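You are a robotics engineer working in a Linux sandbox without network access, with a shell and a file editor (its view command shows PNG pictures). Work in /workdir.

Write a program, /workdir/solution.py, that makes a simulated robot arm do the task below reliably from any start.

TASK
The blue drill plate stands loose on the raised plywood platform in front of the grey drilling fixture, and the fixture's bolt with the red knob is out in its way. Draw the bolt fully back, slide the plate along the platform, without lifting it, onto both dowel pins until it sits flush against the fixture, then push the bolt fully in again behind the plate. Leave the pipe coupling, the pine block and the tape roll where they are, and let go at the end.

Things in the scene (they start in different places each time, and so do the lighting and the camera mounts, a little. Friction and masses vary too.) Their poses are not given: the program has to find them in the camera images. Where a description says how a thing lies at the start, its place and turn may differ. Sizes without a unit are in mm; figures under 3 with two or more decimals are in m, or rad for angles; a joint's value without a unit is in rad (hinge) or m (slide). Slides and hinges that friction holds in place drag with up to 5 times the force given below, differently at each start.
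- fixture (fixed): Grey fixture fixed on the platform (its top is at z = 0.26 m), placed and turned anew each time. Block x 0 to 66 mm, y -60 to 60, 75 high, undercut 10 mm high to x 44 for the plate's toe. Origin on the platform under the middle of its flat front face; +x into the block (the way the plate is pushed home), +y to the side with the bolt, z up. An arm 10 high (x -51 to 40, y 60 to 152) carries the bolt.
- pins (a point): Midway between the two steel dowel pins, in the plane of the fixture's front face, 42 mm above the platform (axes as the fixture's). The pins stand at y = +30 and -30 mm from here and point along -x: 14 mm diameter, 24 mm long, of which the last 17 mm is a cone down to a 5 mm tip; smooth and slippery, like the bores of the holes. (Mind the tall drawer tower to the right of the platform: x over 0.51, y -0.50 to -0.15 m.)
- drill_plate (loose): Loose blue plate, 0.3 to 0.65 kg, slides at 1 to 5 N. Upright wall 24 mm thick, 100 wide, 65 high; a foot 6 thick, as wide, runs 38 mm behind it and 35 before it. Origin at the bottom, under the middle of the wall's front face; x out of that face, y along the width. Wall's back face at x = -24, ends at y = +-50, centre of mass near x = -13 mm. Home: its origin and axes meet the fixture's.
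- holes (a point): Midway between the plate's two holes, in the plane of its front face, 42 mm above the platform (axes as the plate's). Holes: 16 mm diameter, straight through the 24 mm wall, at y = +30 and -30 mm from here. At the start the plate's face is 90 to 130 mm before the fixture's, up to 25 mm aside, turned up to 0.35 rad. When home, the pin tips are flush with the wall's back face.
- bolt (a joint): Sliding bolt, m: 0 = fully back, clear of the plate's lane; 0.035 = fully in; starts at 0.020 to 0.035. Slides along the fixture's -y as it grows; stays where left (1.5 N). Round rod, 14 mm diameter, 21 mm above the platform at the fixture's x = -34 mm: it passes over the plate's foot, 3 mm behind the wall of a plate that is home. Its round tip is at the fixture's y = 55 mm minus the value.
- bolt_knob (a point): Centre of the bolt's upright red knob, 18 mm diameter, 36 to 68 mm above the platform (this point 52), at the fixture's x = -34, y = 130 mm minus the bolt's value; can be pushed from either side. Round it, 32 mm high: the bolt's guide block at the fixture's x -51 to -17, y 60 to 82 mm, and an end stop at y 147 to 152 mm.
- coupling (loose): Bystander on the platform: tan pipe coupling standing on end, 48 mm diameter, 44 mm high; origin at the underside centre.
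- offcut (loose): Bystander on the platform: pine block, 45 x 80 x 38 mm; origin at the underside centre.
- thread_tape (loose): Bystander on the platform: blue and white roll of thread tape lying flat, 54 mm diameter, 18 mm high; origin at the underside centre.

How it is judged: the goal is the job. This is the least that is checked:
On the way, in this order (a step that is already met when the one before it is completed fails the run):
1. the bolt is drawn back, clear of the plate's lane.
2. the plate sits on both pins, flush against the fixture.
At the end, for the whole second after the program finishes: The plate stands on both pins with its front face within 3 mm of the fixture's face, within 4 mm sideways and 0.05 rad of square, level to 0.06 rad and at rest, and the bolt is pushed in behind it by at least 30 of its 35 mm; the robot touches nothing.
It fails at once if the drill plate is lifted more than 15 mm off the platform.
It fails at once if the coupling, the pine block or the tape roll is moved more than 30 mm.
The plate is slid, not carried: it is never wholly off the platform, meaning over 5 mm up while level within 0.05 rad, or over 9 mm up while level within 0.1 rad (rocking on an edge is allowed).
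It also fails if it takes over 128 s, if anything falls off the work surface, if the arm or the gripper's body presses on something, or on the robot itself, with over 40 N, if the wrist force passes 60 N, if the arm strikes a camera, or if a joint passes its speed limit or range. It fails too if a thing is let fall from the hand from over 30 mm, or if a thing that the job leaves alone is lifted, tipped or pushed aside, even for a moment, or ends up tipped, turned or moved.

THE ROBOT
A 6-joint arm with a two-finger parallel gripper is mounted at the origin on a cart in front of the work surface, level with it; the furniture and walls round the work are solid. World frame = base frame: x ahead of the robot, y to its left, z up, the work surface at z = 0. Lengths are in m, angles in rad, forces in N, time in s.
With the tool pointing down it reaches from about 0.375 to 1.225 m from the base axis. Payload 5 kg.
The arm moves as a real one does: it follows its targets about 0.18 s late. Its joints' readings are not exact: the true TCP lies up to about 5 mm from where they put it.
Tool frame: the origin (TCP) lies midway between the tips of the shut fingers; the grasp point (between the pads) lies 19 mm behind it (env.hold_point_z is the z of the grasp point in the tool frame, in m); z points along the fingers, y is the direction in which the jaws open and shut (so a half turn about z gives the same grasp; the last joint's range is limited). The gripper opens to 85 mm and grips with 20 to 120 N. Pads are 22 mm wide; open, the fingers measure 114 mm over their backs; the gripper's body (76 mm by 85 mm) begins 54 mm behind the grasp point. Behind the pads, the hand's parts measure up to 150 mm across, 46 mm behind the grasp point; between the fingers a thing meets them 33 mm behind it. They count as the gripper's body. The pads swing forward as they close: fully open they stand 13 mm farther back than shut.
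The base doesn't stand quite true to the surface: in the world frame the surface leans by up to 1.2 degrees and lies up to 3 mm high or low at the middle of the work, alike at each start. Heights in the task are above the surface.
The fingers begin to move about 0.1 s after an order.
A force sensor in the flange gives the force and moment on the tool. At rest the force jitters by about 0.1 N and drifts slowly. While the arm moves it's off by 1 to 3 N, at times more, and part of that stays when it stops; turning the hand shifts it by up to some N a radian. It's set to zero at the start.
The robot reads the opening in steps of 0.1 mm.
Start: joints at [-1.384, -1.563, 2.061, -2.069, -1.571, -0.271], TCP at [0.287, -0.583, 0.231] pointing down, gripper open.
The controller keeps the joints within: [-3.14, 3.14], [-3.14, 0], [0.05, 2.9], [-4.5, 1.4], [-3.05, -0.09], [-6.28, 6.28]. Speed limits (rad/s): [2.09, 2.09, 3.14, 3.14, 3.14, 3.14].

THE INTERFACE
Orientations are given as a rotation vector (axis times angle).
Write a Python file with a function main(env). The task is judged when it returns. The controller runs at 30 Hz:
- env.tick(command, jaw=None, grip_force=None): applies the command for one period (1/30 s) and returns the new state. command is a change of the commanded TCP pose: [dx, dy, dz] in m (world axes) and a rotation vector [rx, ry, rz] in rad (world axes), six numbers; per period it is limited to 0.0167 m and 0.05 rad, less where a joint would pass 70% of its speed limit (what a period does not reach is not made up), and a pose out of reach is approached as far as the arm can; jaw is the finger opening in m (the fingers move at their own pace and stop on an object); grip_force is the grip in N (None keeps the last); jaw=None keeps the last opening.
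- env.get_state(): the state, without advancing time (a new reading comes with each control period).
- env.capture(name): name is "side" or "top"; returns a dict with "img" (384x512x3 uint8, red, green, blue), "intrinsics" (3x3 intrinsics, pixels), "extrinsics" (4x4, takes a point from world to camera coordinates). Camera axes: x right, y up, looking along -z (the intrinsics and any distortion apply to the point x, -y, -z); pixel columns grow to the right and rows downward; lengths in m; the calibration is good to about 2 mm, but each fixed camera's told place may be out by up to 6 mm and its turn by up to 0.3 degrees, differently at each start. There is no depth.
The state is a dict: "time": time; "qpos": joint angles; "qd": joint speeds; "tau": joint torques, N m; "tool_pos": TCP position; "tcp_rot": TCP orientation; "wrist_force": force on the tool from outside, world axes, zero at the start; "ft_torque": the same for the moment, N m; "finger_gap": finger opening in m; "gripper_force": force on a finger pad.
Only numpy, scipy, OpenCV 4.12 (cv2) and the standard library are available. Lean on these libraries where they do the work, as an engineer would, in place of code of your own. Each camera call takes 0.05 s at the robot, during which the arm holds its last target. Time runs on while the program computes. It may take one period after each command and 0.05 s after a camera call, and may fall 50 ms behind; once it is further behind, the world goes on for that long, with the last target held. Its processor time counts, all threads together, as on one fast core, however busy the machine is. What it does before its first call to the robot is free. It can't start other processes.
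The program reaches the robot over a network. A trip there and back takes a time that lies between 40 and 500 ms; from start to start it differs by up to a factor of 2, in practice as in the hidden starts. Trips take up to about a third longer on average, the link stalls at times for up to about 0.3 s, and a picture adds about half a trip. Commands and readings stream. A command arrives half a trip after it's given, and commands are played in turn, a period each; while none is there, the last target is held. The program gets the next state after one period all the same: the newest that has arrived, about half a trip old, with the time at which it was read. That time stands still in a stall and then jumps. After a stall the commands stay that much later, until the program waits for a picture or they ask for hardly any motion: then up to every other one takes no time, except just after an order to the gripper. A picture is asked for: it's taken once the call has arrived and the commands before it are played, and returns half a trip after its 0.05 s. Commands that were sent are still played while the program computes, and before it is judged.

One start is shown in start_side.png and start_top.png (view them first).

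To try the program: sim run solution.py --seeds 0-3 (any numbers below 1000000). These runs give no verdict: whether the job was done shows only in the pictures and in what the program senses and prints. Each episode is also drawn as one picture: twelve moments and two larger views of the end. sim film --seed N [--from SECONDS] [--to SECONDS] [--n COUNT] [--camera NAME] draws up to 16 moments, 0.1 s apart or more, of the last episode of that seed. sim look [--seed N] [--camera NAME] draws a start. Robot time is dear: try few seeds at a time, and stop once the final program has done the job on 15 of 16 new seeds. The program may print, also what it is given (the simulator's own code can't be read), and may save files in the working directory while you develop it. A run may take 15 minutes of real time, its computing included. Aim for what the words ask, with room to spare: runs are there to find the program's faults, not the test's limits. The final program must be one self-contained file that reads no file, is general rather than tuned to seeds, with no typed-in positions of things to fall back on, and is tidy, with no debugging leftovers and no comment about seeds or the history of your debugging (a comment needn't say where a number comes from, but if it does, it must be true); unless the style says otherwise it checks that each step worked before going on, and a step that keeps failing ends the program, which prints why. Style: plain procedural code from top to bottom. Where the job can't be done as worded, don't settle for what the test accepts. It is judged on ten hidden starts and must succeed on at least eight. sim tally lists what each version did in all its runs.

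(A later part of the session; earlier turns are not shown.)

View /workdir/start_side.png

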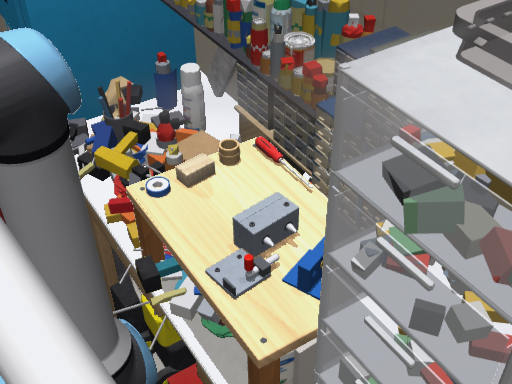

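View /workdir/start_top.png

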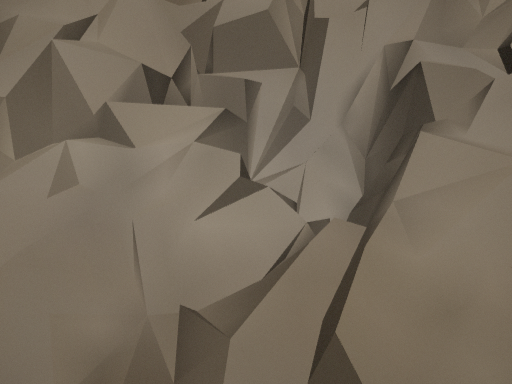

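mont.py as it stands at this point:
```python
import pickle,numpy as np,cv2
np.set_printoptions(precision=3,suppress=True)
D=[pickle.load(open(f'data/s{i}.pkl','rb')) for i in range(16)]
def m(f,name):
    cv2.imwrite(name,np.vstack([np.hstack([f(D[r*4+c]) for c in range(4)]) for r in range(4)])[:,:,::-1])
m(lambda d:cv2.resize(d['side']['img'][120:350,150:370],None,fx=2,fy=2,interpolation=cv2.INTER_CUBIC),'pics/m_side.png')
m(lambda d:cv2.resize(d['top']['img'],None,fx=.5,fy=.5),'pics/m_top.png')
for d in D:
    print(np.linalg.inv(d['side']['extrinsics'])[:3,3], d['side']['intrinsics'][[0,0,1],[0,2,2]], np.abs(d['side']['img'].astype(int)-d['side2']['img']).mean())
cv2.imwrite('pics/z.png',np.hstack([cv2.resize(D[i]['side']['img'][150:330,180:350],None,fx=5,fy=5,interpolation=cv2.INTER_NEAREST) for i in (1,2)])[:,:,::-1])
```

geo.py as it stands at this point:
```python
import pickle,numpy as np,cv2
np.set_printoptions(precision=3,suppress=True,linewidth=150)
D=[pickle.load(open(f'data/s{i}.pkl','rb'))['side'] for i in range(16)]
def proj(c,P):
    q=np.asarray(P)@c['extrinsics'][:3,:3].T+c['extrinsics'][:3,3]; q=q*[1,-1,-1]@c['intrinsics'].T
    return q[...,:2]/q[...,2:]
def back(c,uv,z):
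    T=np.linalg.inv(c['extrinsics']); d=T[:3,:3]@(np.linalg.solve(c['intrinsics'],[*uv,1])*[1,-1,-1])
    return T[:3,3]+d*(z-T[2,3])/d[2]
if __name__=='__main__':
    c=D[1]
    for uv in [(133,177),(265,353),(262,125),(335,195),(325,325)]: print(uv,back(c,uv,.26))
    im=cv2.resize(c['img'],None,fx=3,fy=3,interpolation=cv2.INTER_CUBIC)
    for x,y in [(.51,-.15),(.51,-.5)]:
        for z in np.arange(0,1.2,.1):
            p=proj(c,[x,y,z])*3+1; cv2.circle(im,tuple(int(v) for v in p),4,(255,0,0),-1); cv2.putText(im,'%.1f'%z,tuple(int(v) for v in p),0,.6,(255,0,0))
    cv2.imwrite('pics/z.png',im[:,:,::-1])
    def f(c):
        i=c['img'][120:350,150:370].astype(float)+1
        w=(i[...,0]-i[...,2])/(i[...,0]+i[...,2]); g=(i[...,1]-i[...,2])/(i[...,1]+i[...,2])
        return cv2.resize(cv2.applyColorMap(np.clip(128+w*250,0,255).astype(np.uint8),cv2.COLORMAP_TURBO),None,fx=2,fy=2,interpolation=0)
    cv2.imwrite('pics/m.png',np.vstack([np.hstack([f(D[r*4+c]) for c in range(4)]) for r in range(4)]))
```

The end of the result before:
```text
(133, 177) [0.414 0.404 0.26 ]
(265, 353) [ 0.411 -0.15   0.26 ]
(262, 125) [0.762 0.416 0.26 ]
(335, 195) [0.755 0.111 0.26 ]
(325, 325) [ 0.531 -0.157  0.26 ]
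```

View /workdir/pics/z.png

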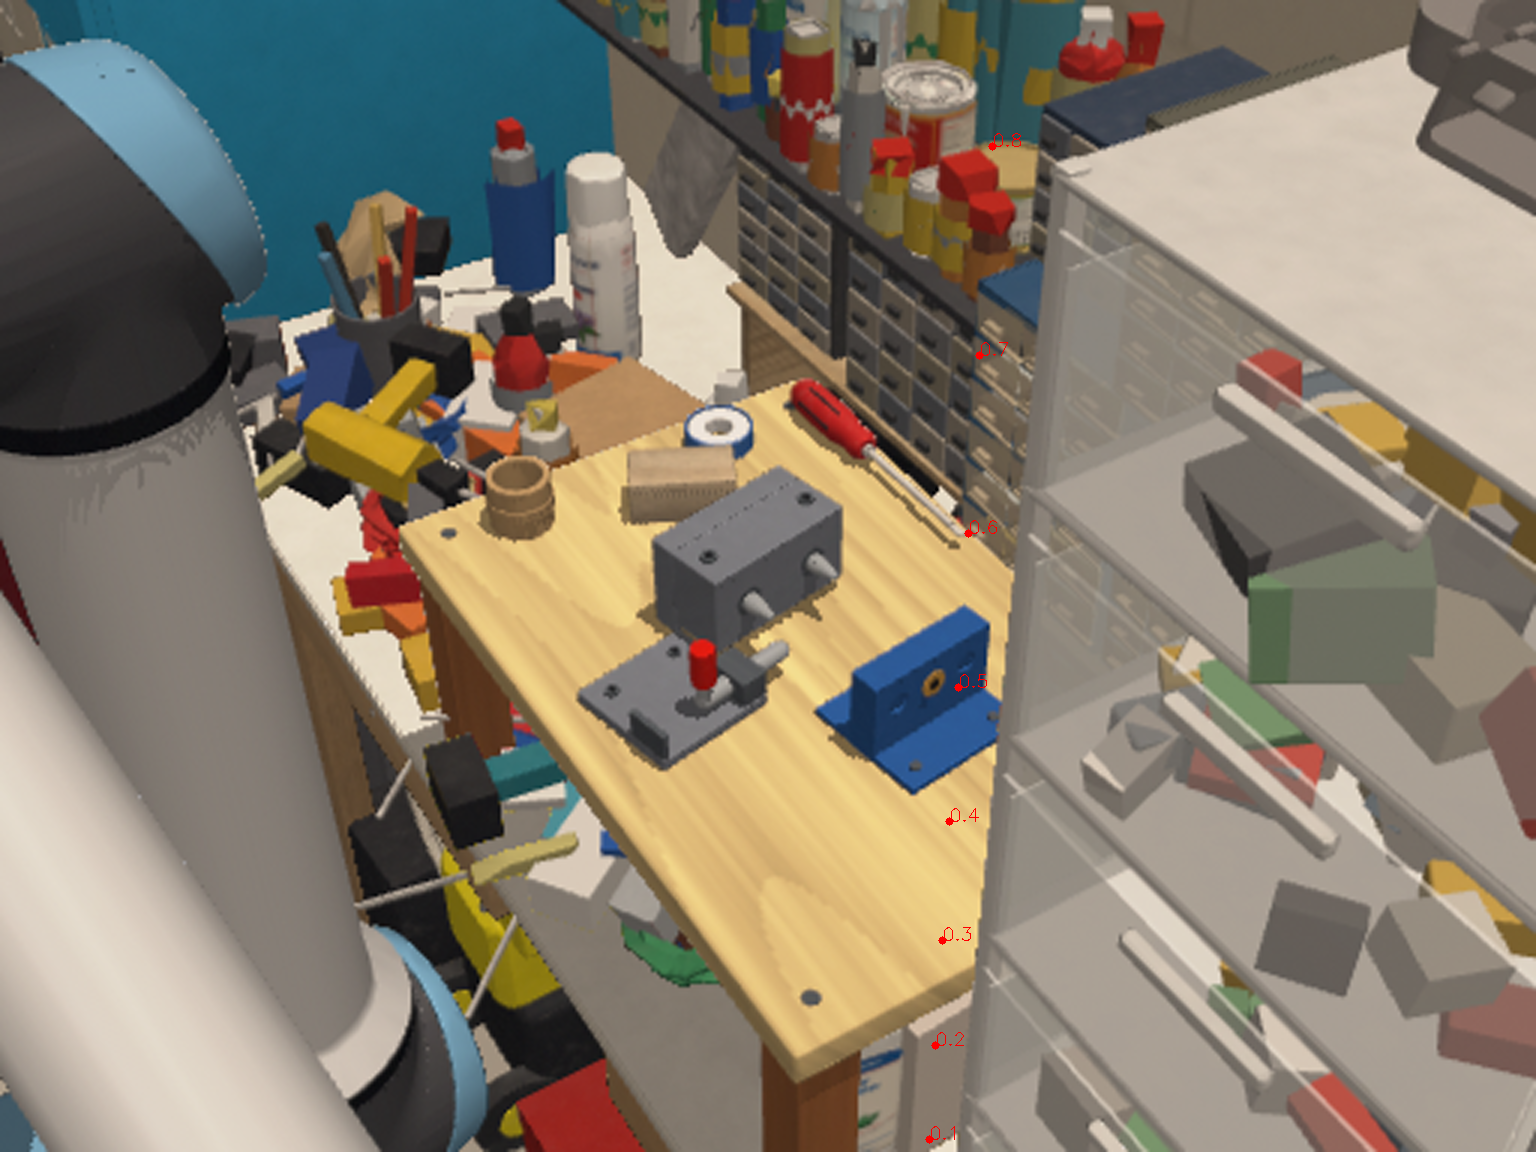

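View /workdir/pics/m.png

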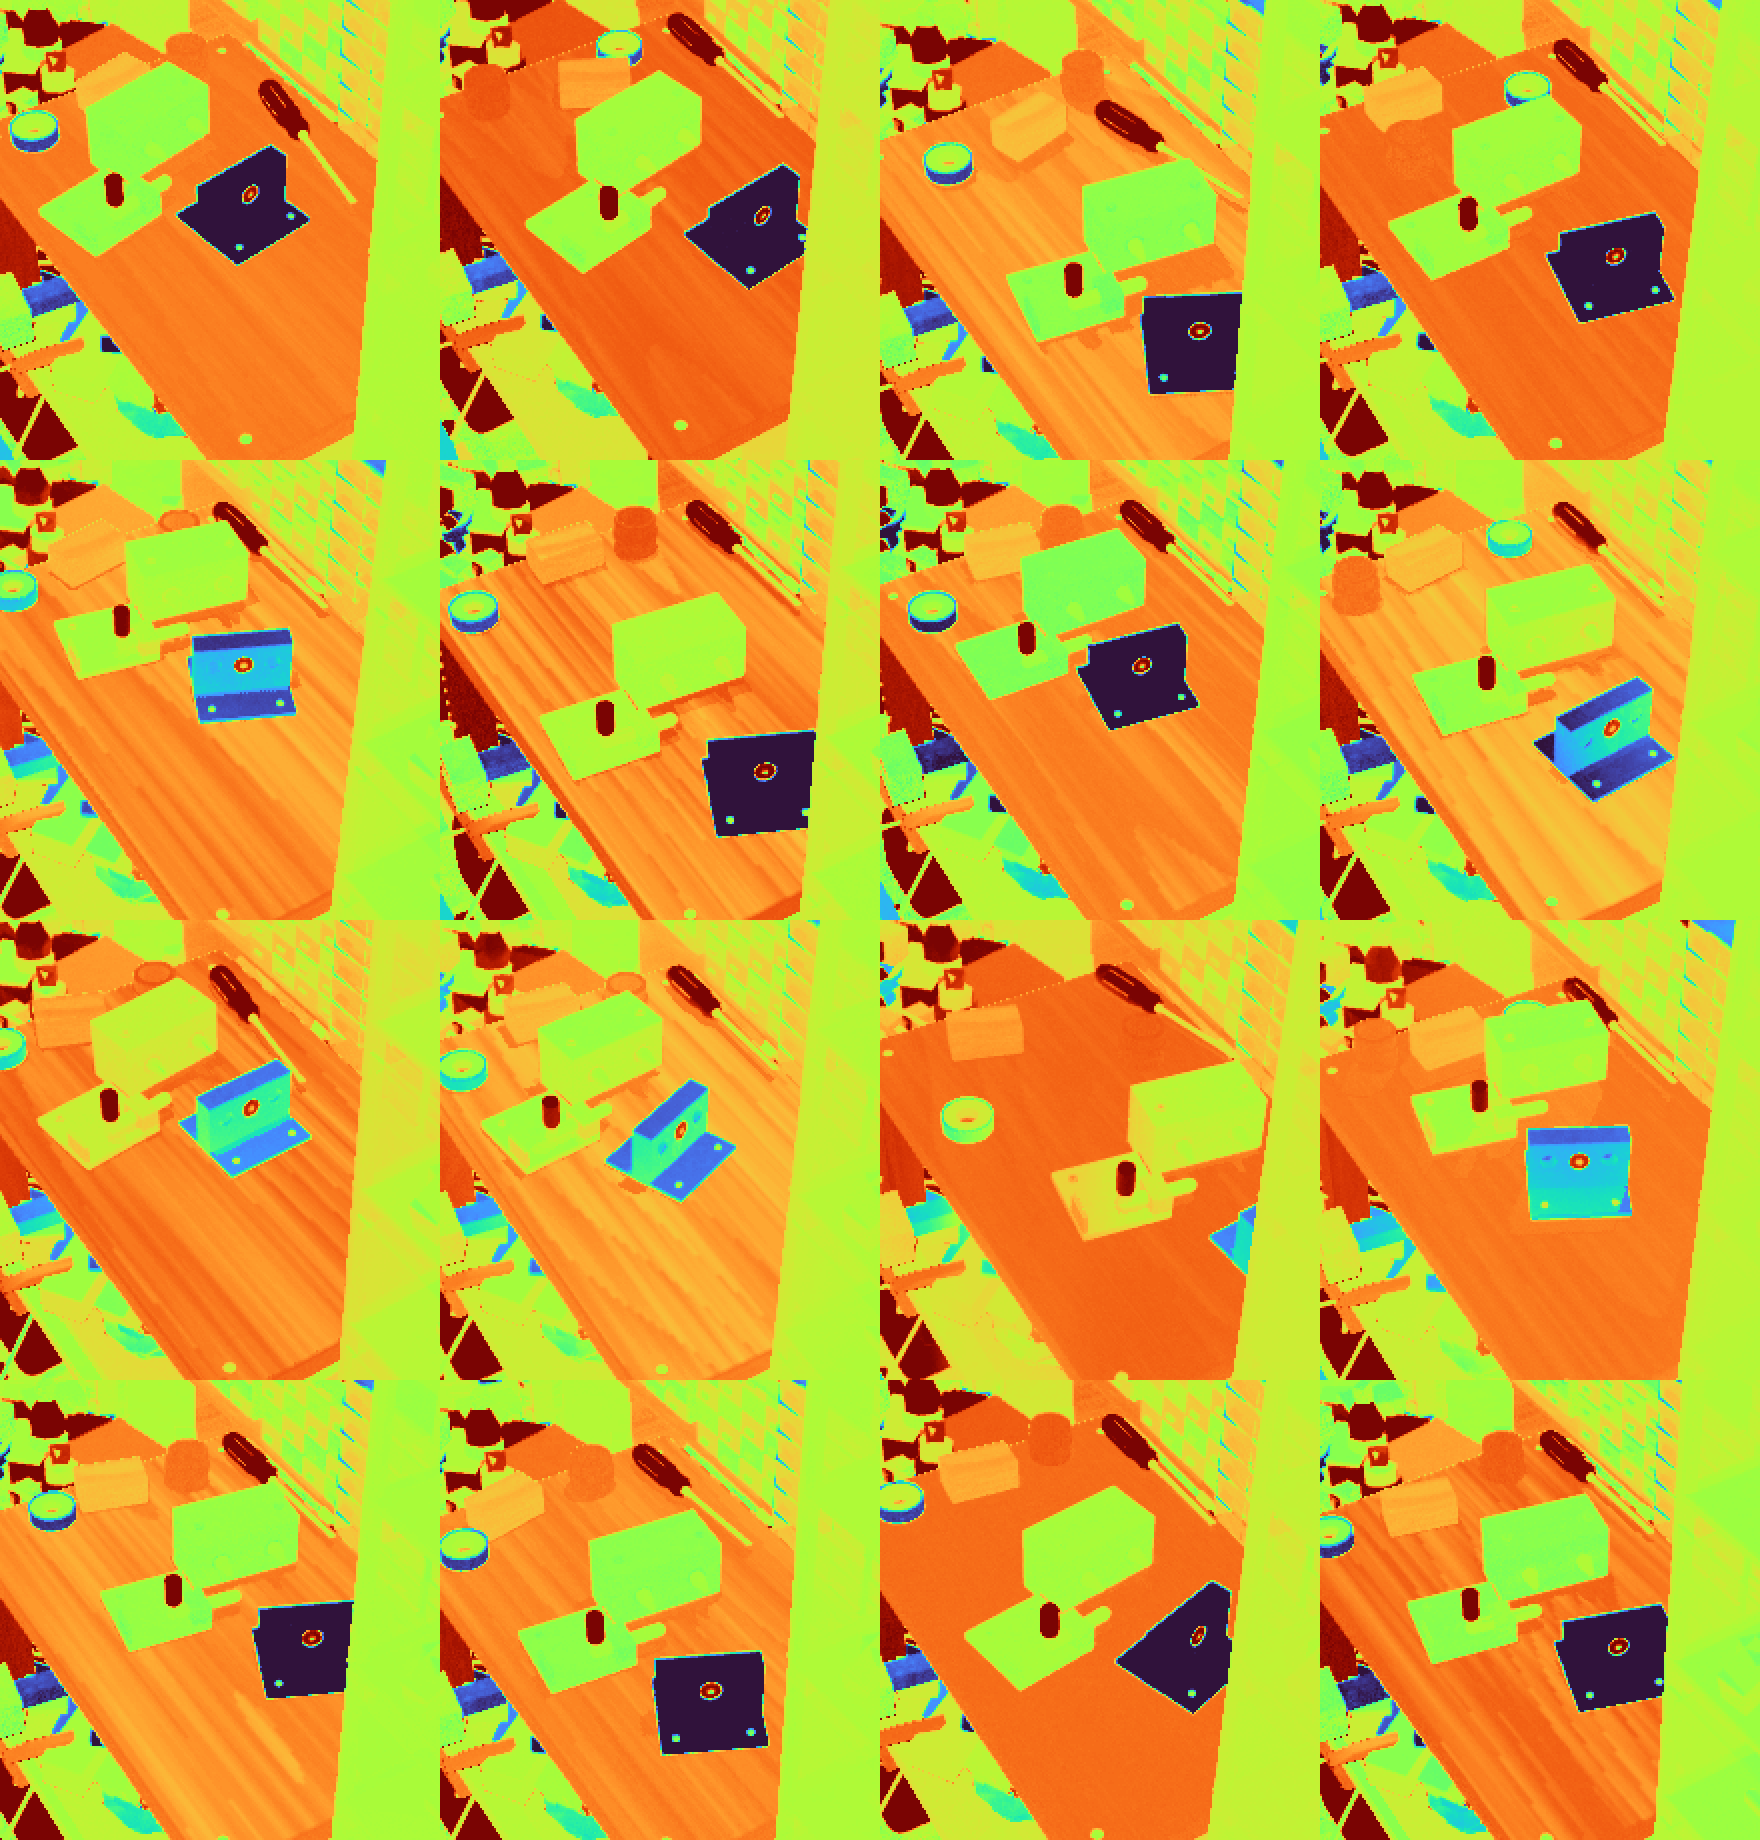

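```bash
cd /workdir; cat > vis.py <<'E'
import itertools

import cv2
import numpy as np
from scipy.ndimage import map_coordinates
from scipy.optimize import least_squares
from scipy.spatial.transform import Rotation

cv2.setNumThreads(1)

MM = 0.001
PLATFORM_Z = 0.26
BOLT_TRAVEL = 35 * MM
KNOB_X, KNOB_Y = -34 * MM, 130 * MM     # in the fixture's frame, bolt fully back
WALL = 24 * MM


# ---------------------------------------------------------------- shapes
# A pose is (x, y, yaw) on the platform; a shape is a list of convex point sets.

def box(xs, ys, zs):
    return np.array(list(itertools.product(xs, ys, zs))) * MM


def upright_cylinder(radius, zs):
    angles = np.linspace(0, 2 * np.pi, 16, endpoint=False)
    return np.array([(radius * np.cos(a), radius * np.sin(a), z) for a in angles for z in zs]) * MM


FIXTURE = [box((0, 66), (-60, 60), (10, 75)), box((44, 66), (-60, 60), (0, 10)),
           box((-51, 40), (60, 152), (0, 10)), box((-51, -17), (60, 82), (10, 32))]
PLATE = [box((-24, 0), (-50, 50), (0, 65)), box((-62, 35), (-50, 50), (0, 6))]
KNOB = [upright_cylinder(9, (36, 68))]


def turn(yaw):
    c, s = np.cos(yaw), np.sin(yaw)
    return np.array([[c, -s, 0], [s, c, 0], [0, 0, 1]])


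def to_world(pose, points):
    return np.asarray(points) @ turn(pose[2]).T + [pose[0], pose[1], PLATFORM_Z]


def compose(pose, local):
    return np.append(to_world(pose, [local[0], local[1], 0])[:2], pose[2] + local[2])


def relative(pose, other):
    offset = turn(pose[2]).T @ [other[0] - pose[0], other[1] - pose[1], 0]
    return np.append(offset[:2], other[2] - pose[2])


# ---------------------------------------------------------------- vision

def project(view, points):
    to_camera = view["extrinsics"]
    pixels = ((points @ to_camera[:3, :3].T + to_camera[:3, 3]) * [1, -1, -1]) @ view["intrinsics"].T
    return pixels[..., :2] / pixels[..., 2:]


def unproject(view, pixel, height):
    camera = np.linalg.inv(view["extrinsics"])
    ray = camera[:3, :3] @ (np.linalg.solve(view["intrinsics"], [*pixel, 1]) * [1, -1, -1])
    return camera[:3, 3] + ray * (PLATFORM_Z + height - camera[2, 3]) / ray[2]


def classify(view):
    """Add colour masks to a picture. They rest on colour ratios, so shadows don't matter."""
    view["rgb"] = view["img"].astype(np.float32)
    r, g, b = cv2.split(view["rgb"] + 1)
    warmth = (r - b) / (r + b)
    view["red"] = (r > 1.9 * g) & (r > 1.9 * b) & (r > 50)
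    plywood = (warmth > 0.12) & (g > 0.7 * r) & (r > 110)
    _, labels, stats, _ = cv2.connectedComponentsWithStats(plywood.astype(np.uint8), connectivity=4)
    platform = labels == 1 + np.argmax(stats[1:, cv2.CC_STAT_AREA])
    wood_warmth = np.median(warmth[platform])
    view["wood"] = (warmth > wood_warmth - 0.11) & ~view["red"]
    view["blue"] = (warmth < wood_warmth - 0.40) & (b > 1.15 * g) & (b > 35)
    view["grey"] = ~(view["wood"] | view["blue"] | view["red"])
    return view


def outline(view, shape, pose):
    """Points of the shape that lie on its silhouette, about a pixel apart, and their outward normals."""
    pixels = [project(view, to_world(pose, solid)).astype(np.float32) for solid in shape]
    hulls = [cv2.convexHull(p, returnPoints=False).ravel() for p in pixels]
    points, normals = [], []
    for solid, p, hull in zip(shape, pixels, hulls):
        for i, j in zip(hull, np.roll(hull, -1)):
            length = np.linalg.norm(p[j] - p[i])
            normal = np.array([p[j, 1] - p[i, 1], p[i, 0] - p[j, 0]]) / length
            count = int(np.ceil(length))
            for share in (np.arange(count) + 0.5) / count:
                outside = tuple(map(float, p[i] + share * (p[j] - p[i]) + 2 * normal))
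                if all(cv2.pointPolygonTest(q[h], outside, False) < 0 for q, h in zip(pixels, hulls)):
                    points.append(solid[i] + share * (solid[j] - solid[i]))
                    normals.append(normal)
    return np.array(points), np.array(normals)


def sample(image, pixels):
    return map_coordinates(image, [pixels[..., 1], pixels[..., 0]], np.float32, order=1, mode="nearest")


def find_edges(view, pixels, normals, inner, outer, reach):
    """Along each normal, the nearest place where the inner colour meets the outer, to a part of a pixel."""
    steps = np.arange(-reach, reach + 0.1, 0.5)
    line = pixels[:, None] + steps[:, None] * normals[:, None]
    side = normals[:, None]
    meets = ((sample(inner, line - 0.5 * side) > 0.5) & (sample(inner, line + 0.5 * side) <= 0.5)
             & (sample(inner, line - 1.5 * side) > 0.5) & (sample(outer, line + 1.5 * side) > 0.5))
    rough = line[np.arange(len(line)), np.argmin(np.where(meets, np.abs(steps), np.inf), axis=1)]
    across = rough[:, None] + np.linspace(-2, 2, 17)[:, None] * side
    colours = np.stack([sample(view["rgb"][..., k], across) for k in range(3)], axis=-1)
    contrast = colours[:, 0] - colours[:, -1]
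    cover = np.einsum("nsk,nk->ns", colours - colours[:, -1:], contrast) / (np.sum(contrast ** 2, axis=1)[:, None] + 1)
    shift = np.trapezoid(np.clip(cover, 0, 1), dx=0.25, axis=1) - 2
    return rough + shift[:, None] * normals, meets.any(axis=1)


def refine(view, shape, guess, inner, outer):
    """Fit the shape's silhouette to the colour edges. Returns the pose and the share of outline that fits."""
    inner, outer = inner.astype(np.uint8), outer.astype(np.uint8)
    pose = np.array(guess)
    for reach in (5, 3, 2):
        points, normals = outline(view, shape, pose)
        edges, found = find_edges(view, project(view, to_world(pose, points)), normals, inner, outer, reach)

        def misfit(trial):
            return np.sum((project(view, to_world(trial, points)) - edges) * normals, axis=1)[found]

        scale = np.array([10 * MM, 10 * MM, 0.2])
        pose = least_squares(lambda trial: np.append(misfit(trial), 0.3 * (trial - guess) / scale),
                             pose, x_scale=scale, loss="soft_l1", f_scale=0.3).x
    global LAST; LAST=(points[found],normals[found],edges[found],misfit(pose))
    return pose, np.sum(np.abs(misfit(pose)) < 0.8) / len(points)


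def coverage(view, shape, poses, weight):
    """For each pose, the sum of the weights under the shape's silhouette."""
    scores = []
    for pose in poses:
        pixels = [project(view, to_world(pose, solid)) for solid in shape]
        left, top, width, height = cv2.boundingRect(np.vstack(pixels).clip(0).astype(np.int32))
        patch = weight[top:top + height, left:left + width]
        mask = np.zeros((height, width), np.uint8)
        for p in pixels:
            cv2.fillConvexPoly(mask, cv2.convexHull(np.int32((p - [left, top]) * 16)), 1, shift=4)
        scores.append(np.sum(patch * mask[:patch.shape[0], :patch.shape[1]]))
    return np.array(scores)


def red_blobs(view):
    """Where a knob would stand for each red patch of about its size."""
    _, _, stats, centres = cv2.connectedComponentsWithStats(view["red"].astype(np.uint8))
    return [unproject(view, centre, 52 * MM)[:2] for centre, area in zip(centres, stats[:, cv2.CC_STAT_AREA])
            if 50 < area < 220]


def find_fixture(view):
    """Try the fixture in every turn about each knob-like patch that stands amid wood; keep the best fit."""
    weight = view["grey"].astype(np.int8) - view["wood"]
    best = None, 0
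    for knob in red_blobs(view):
        u, v = project(view, np.append(knob, PLATFORM_Z)).astype(int)
        if view["wood"][max(v - 40, 0):v + 40, max(u - 40, 0):u + 40].mean() < 0.3:
            continue
        poses = [compose([*knob, yaw], [-KNOB_X, 28 * MM - KNOB_Y, 0]) for yaw in np.arange(0, 2 * np.pi, 0.06)]
        scores = coverage(view, FIXTURE, poses, weight)
        fit = refine(view, FIXTURE, poses[np.argmax(scores)], view["grey"], view["wood"])
        best = max(best, fit, key=lambda f: f[1])
    return best


def find_plate(view, fixture):
    """Search the starting area before the fixture. Poses that the tower leaves in doubt are averaged."""
    grid = itertools.product(np.linspace(-130, -90, 11) * MM, np.linspace(-25, 25, 13) * MM, np.linspace(-.35, .35, 11))
    poses = np.array([compose(fixture, local) for local in grid])
    scores = coverage(view, PLATE, poses, view["blue"].astype(np.int8) - view["wood"])
    return track_plate(view, poses[scores >= scores.max() - 15].mean(axis=0))


def track_plate(view, guess):
    return refine(view, PLATE, guess, view["blue"], view["wood"])


def bolt_value(view, fixture):
    """How far the bolt is in, or None if its knob is not seen on its track."""
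    for knob in red_blobs(view):
        x, y, _ = relative(fixture, [*knob, 0])
        if abs(x - KNOB_X) < 10 * MM and -10 * MM < KNOB_Y - y < BOLT_TRAVEL + 10 * MM:
            pose, share = refine(view, KNOB, [*knob, 0], view["red"], ~view["red"])
            print('   knob',relative(fixture,pose)*1000,x*1000,y*1000,share)
            return KNOB_Y - relative(fixture, pose)[1]
    return None
E
cat > tv.py <<'E'
import pickle,time,sys,vis
from vis import *
np.set_printoptions(precision=3,suppress=True,linewidth=170)
def draw(v,items):
    im=cv2.resize(v['img'][120:350,150:370],None,fx=2,fy=2,interpolation=cv2.INTER_CUBIC)
    for sh,p in items:
        for q in project(v,to_world(p,outline(v,sh,p)[0])):
            cv2.circle(im,tuple(np.int32(np.round((q-[150,120])*2+.5))),0,(255,0,255))
    return im
def six(v,pose):
    P,N,E,r=vis.LAST
    def f(a):
        Q=to_world([0,0,a[2]],P)-[0,0,PLATFORM_Z]
        Q=Rotation.from_rotvec([a[3],a[4],0]).apply(Q)+[a[0],a[1],PLATFORM_Z]
        return np.sum((project(v,Q)-E)*N,1)+a[5]
    s=least_squares(f,[*pose,0,0,0],loss='soft_l1',f_scale=.3); return np.r_[np.degrees(s.x[3:5]),s.x[5],np.std(r),np.std(s.fun)]
if __name__=='__main__':
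  ims=[];S=[]
  for i in range(16):
    v=pickle.load(open(f'data/s{i}.pkl','rb'))['side']; t=time.time()
    classify(v); F,q=find_fixture(v); s1=six(v,F); t1=time.time(); P,q2=find_plate(v,F); s2=six(v,P)
    b=bolt_value(v,F); S.append(np.r_[s1,s2])
    print(i,F,'%.2f'%q,relative(F,P)*[1e3,1e3,1],'%.2f'%q2,P,'%.2f %.2f'%(t1-t,time.time()-t1),s1,s2)
    ims.append(draw(v,[(FIXTURE,F),(PLATE,P)]))
  print(np.median(S,0),np.std(S,0))
  cv2.imwrite('pics/m.png',np.vstack([np.hstack(ims[r*4:r*4+4]) for r in range(4)])[:,:,::-1])
E
python3 tv.py
```

View /workdir/pics/m.png

```text
   knob [ -33.966  107.931 -574.509] -33.714454565330506 107.72153244207976 1.0
0 [0.575 0.239 1.79 ] 0.79 [-104.451   10.152   -0.093] 0.98 [0.588 0.135 1.697] 0.63 0.25 [ 1.266  0.505 -0.327  0.557  0.563] [ 0.475  0.466 -0.187  0.24   0.216]
   knob [ -34.414  100.407 -635.251] -33.711485917410705 99.70831773523597 1.0
1 [0.597 0.162 1.754] 0.84 [-116.918   -4.446   -0.055] 0.88 [0.623 0.047 1.699] 0.38 0.22 [-0.014  0.39  -0.371  0.46   0.442] [ 0.131  0.167 -0.224  0.249  0.239]
   knob [  -33.77    105.685 -1179.075] -33.19255205806196 105.93095220765741 0.9827586206896551
2 [0.614 0.082 1.399] 0.90 [-108.364   12.641   -0.323] 0.64 [ 0.583 -0.023  1.077] 0.17 0.25 [ 1.007 -0.231 -0.348  0.473  0.47 ] [ 0.458 -0.154  0.098  0.31   0.315]
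   knob [ -33.921   99.1   -461.824] -33.285626038507715 98.81265626756593 0.9482758620689655
3 [0.589 0.169 1.612] 0.80 [-126.669   -1.573   -0.25 ] 0.96 [0.596 0.043 1.361] 0.22 0.19 [ 0.821  0.443 -0.522  0.357  0.312] [ 0.028  0.065 -0.226  0.261  0.261]
   knob [ -35.     96.55 -251.42] -33.31102406251747 95.50378631084199 0.9642857142857143
4 [0.625 0.236 1.387] 0.79 [-107.247   -5.655   -0.239] 0.89 [0.611 0.13  1.149] 0.13 0.19 [ 1.066  0.31  -0.308  0.453  0.446] [ 0.468  0.457 -0.057  0.404  0.408]
   knob [  -34.662   108.821 -1212.604] -33.848018876029315 108.88754788275928 0.9827586206896551
5 [0.581 0.116 1.475] 0.94 [-129.725   -5.624   -0.322] 0.68 [ 0.574 -0.014  1.153] 0.10 0.21 [ 0.38   0.079 -0.243  0.368  0.37 ] [ 0.225  0.022 -0.099  0.269  0.256]
   knob [ -34.935  100.129 -357.999] -33.752363018843816 99.52249089698184 1.0
6 [0.617 0.227 1.514] 0.92 [-91.963   7.145  -0.126] 0.94 [0.605 0.136 1.389] 0.23 0.17 [ 3.397  1.571 -0.299  1.171  1.128] [-0.436  0.289 -0.058  0.283  0.282]
   knob [  -34.288    97.575 -1164.73 ] -33.78771175249392 97.18378594726224 1.0
7 [0.606 0.151 1.451] 0.91 [-118.994   18.659    0.22 ] 0.87 [0.573 0.035 1.671] 0.13 0.23 [ 0.689  0.323 -0.428  0.347  0.337] [ 0.182  0.141 -0.217  0.213  0.189]
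   knob [  -33.478   108.093 -1403.162] -32.66126678509072 107.56787530237989 1.0
8 [0.597 0.225 1.7  ] 0.90 [-96.182  -4.753  -0.1  ] 0.71 [0.614 0.13  1.599] 0.11 0.17 [ 1.009  0.208 -0.359  0.451  0.441] [-0.053  0.476 -0.154  0.261  0.252]
   knob [  -34.741   109.197 -1359.994] -33.522166978610606 107.94345221491051 1.0
9 [0.584 0.238 1.695] 0.92 [-102.702   21.363    0.289] 0.72 [0.575 0.133 1.984] 0.10 0.19 [ 0.982  0.3   -0.422  0.395  0.372] [ 0.239  0.631 -0.241  0.259  0.245]
   knob [  -35.195   102.737 -1200.801] -34.22547018587475 102.33363650600562 0.9827586206896551
10 [0.646 0.074 1.41 ] 0.83 [-110.95   -18.709    0.238] 0.29 [ 0.646 -0.039  1.648] 0.16 0.21 [ 0.596  0.563 -0.33   0.488  0.477] [ 0.31   0.164 -0.127  0.266  0.25 ]
   knob [  -34.304    96.01  -1080.308] -33.48003165558465 95.03816057266135 1.0
11 [0.637 0.233 1.37 ] 0.76 [-126.216   22.072   -0.266] 0.90 [0.591 0.114 1.104] 0.07 0.20 [-0.044 -0.126 -0.081  0.479  0.479] [-0.092  1.079  0.074  0.394  0.392]
   knob [  -34.875    96.099 -1122.161] -33.47082396469414 95.32533372456356 0.9642857142857143
12 [0.631 0.167 1.431] 0.83 [-117.141  -13.022   -0.275] 0.66 [0.627 0.049 1.156] 0.10 0.21 [ 0.378  0.48  -0.416  0.743  0.752] [ 0.558  0.464 -0.201  0.327  0.293]
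   knob [  -34.616    95.541 -1131.142] -33.60573175339546 95.28721097049824 1.0
13 [0.594 0.131 1.46 ] 0.92 [-127.897   21.863   -0.352] 0.93 [0.558 0.006 1.108] 0.19 0.21 [ 0.625  0.598 -0.366  0.393  0.375] [ 3.482 -1.465  0.074  0.352  0.352]
   knob [ -34.659  103.459 -607.214] -34.17274573976469 103.09064390823951 0.9482758620689655
14 [0.599 0.135 1.732] 0.86 [-104.52     3.372    0.155] 0.83 [0.613 0.032 1.887] 0.20 0.16 [ 0.156  0.628 -0.398  0.437  0.405] [ 0.927 -0.495 -0.201  0.323  0.264]
   knob [ -34.881  101.865 -209.454] -34.37848868347932 101.97886329176761 0.9827586206896551
15 [0.611 0.147 1.363] 0.91 [-107.602  -18.048   -0.111] 0.72 [0.606 0.038 1.252] 0.12 0.18 [ 0.104  0.977 -0.375  0.407  0.345] [ 0.17   0.519 -0.262  0.29   0.245]
[ 0.657  0.416 -0.362  0.452  0.441  0.232  0.228 -0.171  0.276  0.258] [0.785 0.408 0.093 0.196 0.196 0.841 0.547 0.116 0.052 0.058]
```

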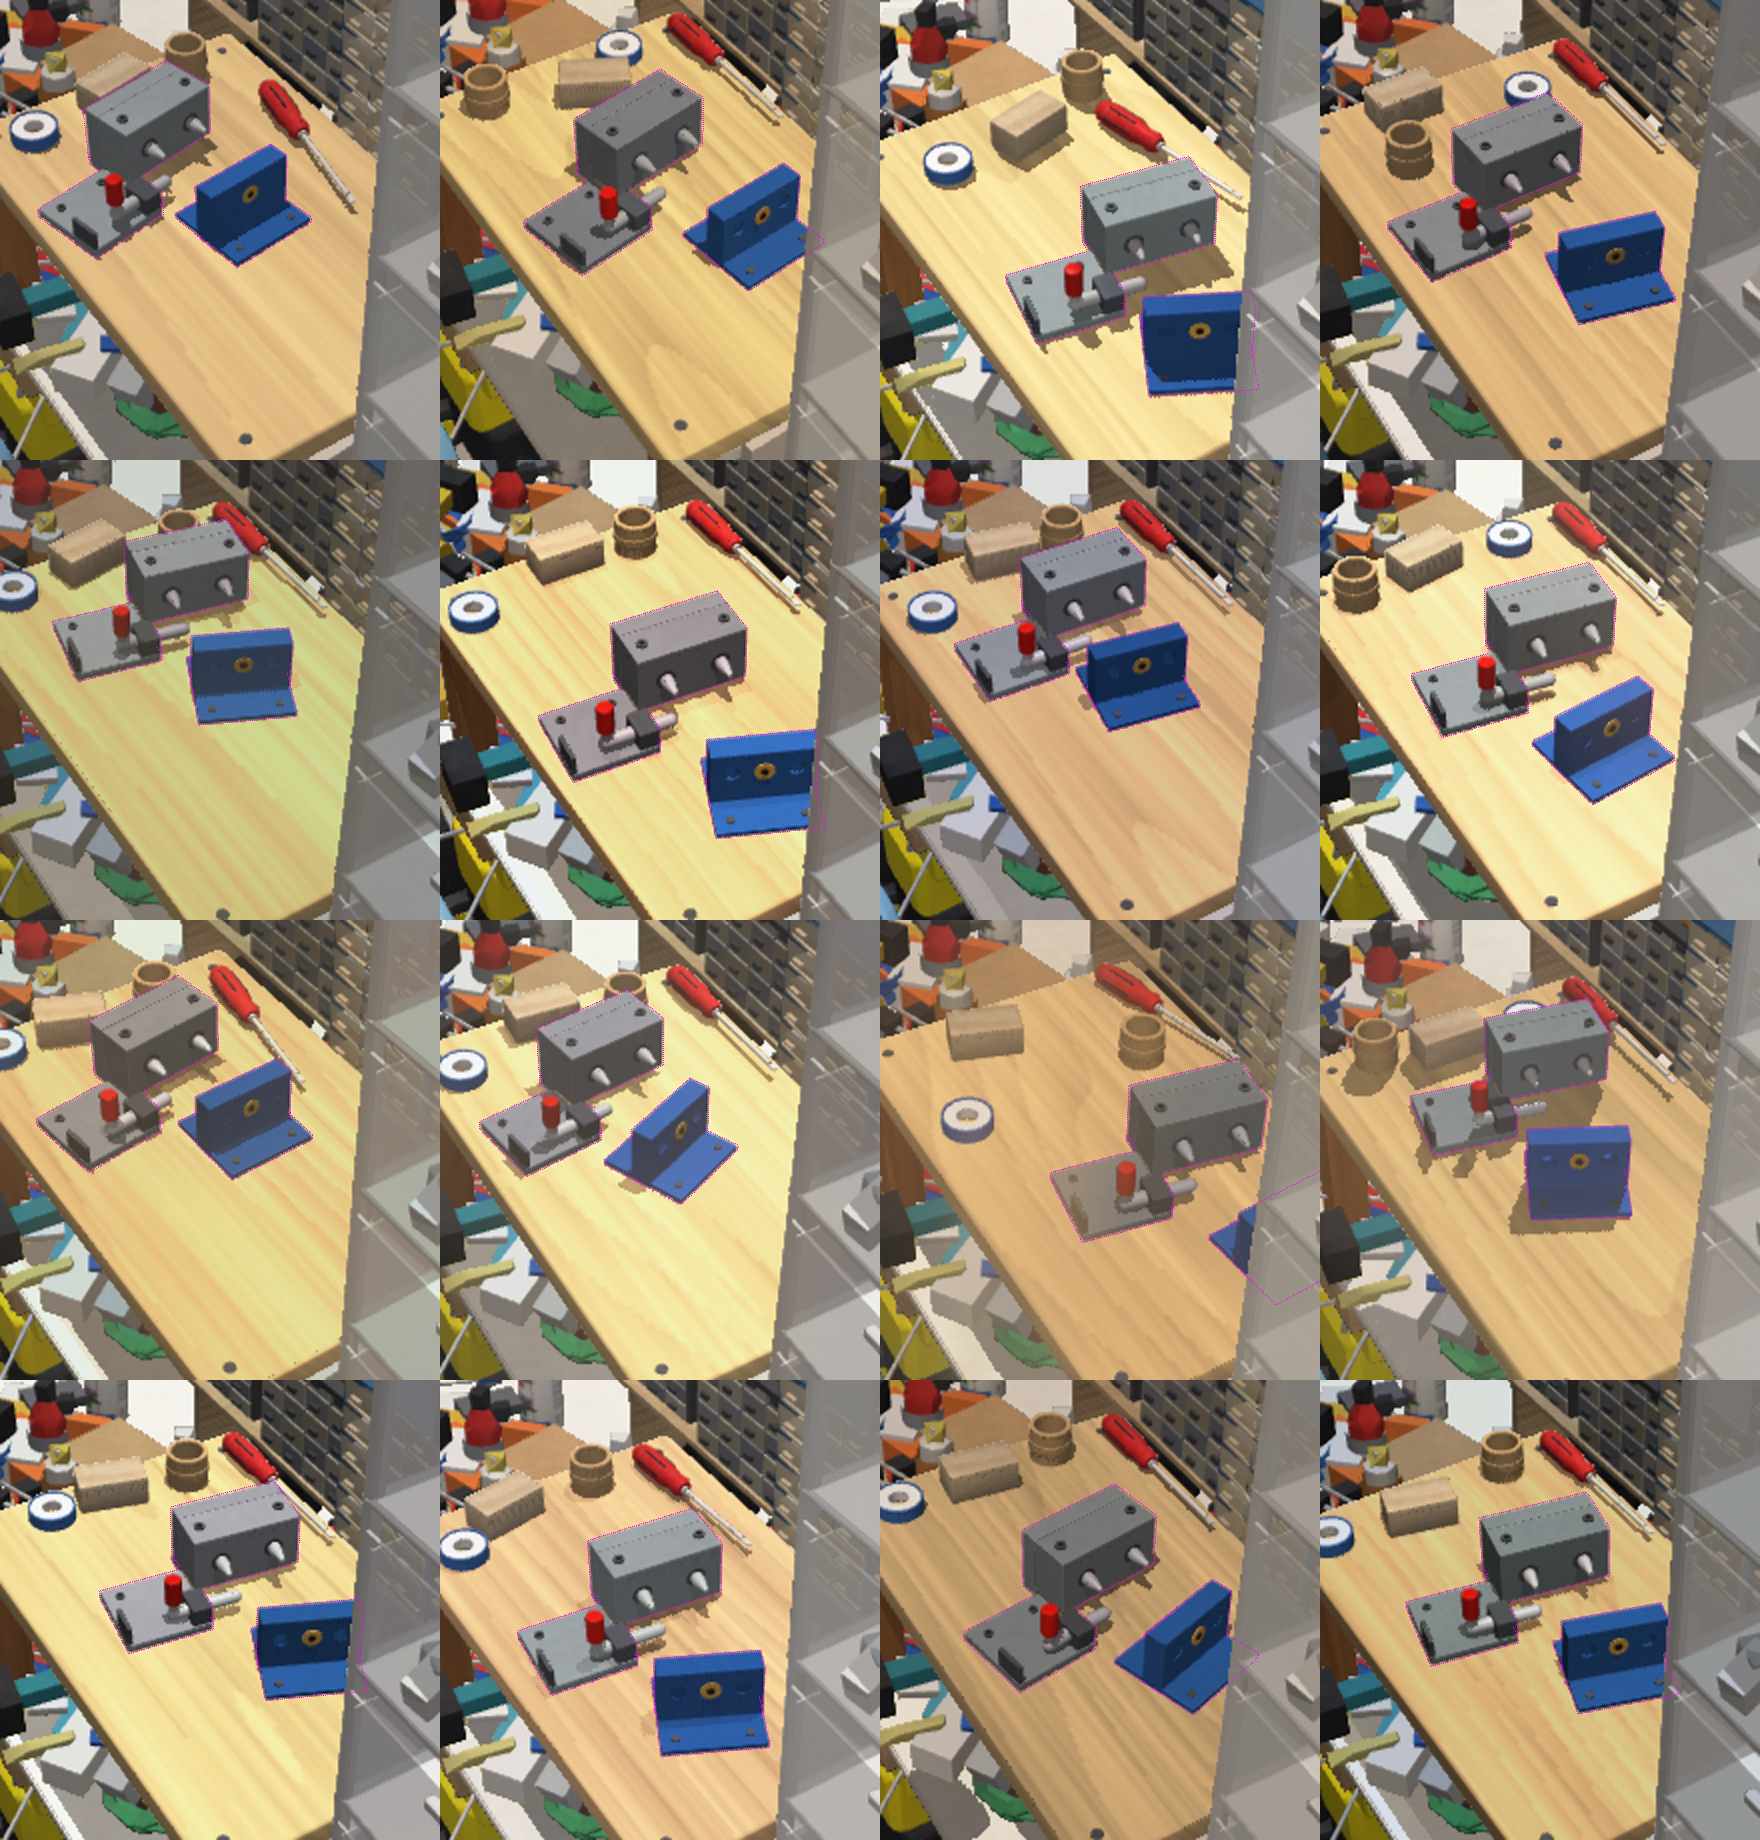

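```bash
cd /workdir; cat > kin.py <<'E'
import numpy as np, itertools
from scipy.optimize import least_squares
from scipy.spatial.transform import Rotation as R
np.set_printoptions(precision=3,suppress=True,linewidth=170)
d=[.1807,0,0,.17415,.11985,.11655];a=[0,-.6127,-.57155,0,0,0];al=[np.pi/2,0,0,np.pi/2,-np.pi/2,0]
def fk(q):
    T=np.diag([-1.,-1,1,1]);o=[]
    for i in range(6):
        c,s,ca,sa=np.cos(q[i]),np.sin(q[i]),np.cos(al[i]),np.sin(al[i])
        T=T@np.array([[c,-s*ca,s*sa,a[i]*c],[s,c*ca,-c*sa,a[i]*s],[0,sa,ca,d[i]],[0,0,0,1]]);o.append(T)
    return o
q0=np.array([-1.384,-1.5633,2.0613,-2.0688,-1.5708,-0.2711]);T=fk(q0)[-1];print(T[:3,3]); L=T[2,3]-.2313
def ik(p,z):
    def f(q):
        T=fk([*q,0])[-1];return np.r_[T[:3,3]+L*T[:3,2]-p,T[:3,2]-z]
    return least_squares(f,[-.2,-1.6,2,-2,-1.57]).x
def clear(q):
    o=fk([*q,0]);n=o[2][:3,2];w=o[2][:3,3];e=o[1][:3,3]
    n=n*np.sign(n@(o[3][:3,3]-w))
    pts=[(w+n*t,.05) for t in np.linspace(.009,.17,6)]+[(e+(w-e)*t+n*.039,.045) for t in np.linspace(0,1,20)]+[(o[4][:3,3],.06)]
    lo,hi=np.array([.51,-.5,0]),np.array([2,-.15,.85])
    return min(np.linalg.norm(p-np.clip(p,lo,hi))-r for p,r in pts)
for lean in (0,.2,.3,.4):
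    print('lean',lean)
    for y in (-.08,-.04,0,.05,.1):
        print(y,np.array([clear(ik(np.array([x,y,.3]),np.array([np.sin(lean),0,-np.cos(lean)]))) for x in (.55,.6,.65,.7,.72)]))
print([ (round(t,1),round(clear(ik(np.array([.41*np.cos(t),.41*np.sin(t),.42]),np.array([0,0,-1]))),3)) for t in np.arange(-1,.3,.2)], ik(np.array([.41,0,.42]),np.array([0,0,-1])))
E
python3 kin.py
```

```text
[ 0.287 -0.583  0.404]
lean 0
-0.08 [ 0.01   0.01  -0.028 -0.05  -0.05 ]
-0.04 [ 0.05   0.024 -0.023 -0.05  -0.05 ]
0 [ 0.08   0.027 -0.02  -0.03  -0.031]
0.05 [0.082 0.039 0.012 0.009 0.008]
0.1 [0.094 0.063 0.05  0.049 0.048]
lean 0.2
-0.08 [ 0.012  0.01   0.01  -0.023 -0.044]
-0.04 [ 0.051  0.05   0.03  -0.018 -0.038]
0 [ 0.091  0.086  0.033 -0.016 -0.028]
0.05 [0.137 0.087 0.042 0.013 0.01 ]
0.1 [0.14  0.098 0.065 0.05  0.049]
lean 0.3
-0.08 [ 0.023  0.01   0.01  -0.002 -0.019]
-0.04 [ 0.059  0.05   0.05   0.005 -0.013]
0 [ 0.097  0.09   0.059  0.008 -0.011]
0.05 [0.145 0.112 0.064 0.024 0.014]
0.1 [0.163 0.118 0.08  0.054 0.05 ]
lean 0.4
-0.08 [0.041 0.014 0.01  0.01  0.001]
-0.04 [0.072 0.052 0.05  0.029 0.009]
0 [0.107 0.092 0.085 0.032 0.011]
0.05 [0.153 0.136 0.086 0.041 0.026]
0.1 [0.186 0.139 0.096 0.064 0.055]
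[(np.float64(-1.0), np.float64(0.228)), (np.float64(-0.8), np.float64(0.164)), (np.float64(-0.6), np.float64(0.112)), (np.float64(-0.4), np.float64(0.072)), (np.float64(-0.2), np.float64(0.068)), (np.float64(-0.0), np.float64(0.12)), (np.float64(0.2), np.float64(0.195))] [-0.439 -2.121  2.11  -1.56  -1.571]
```

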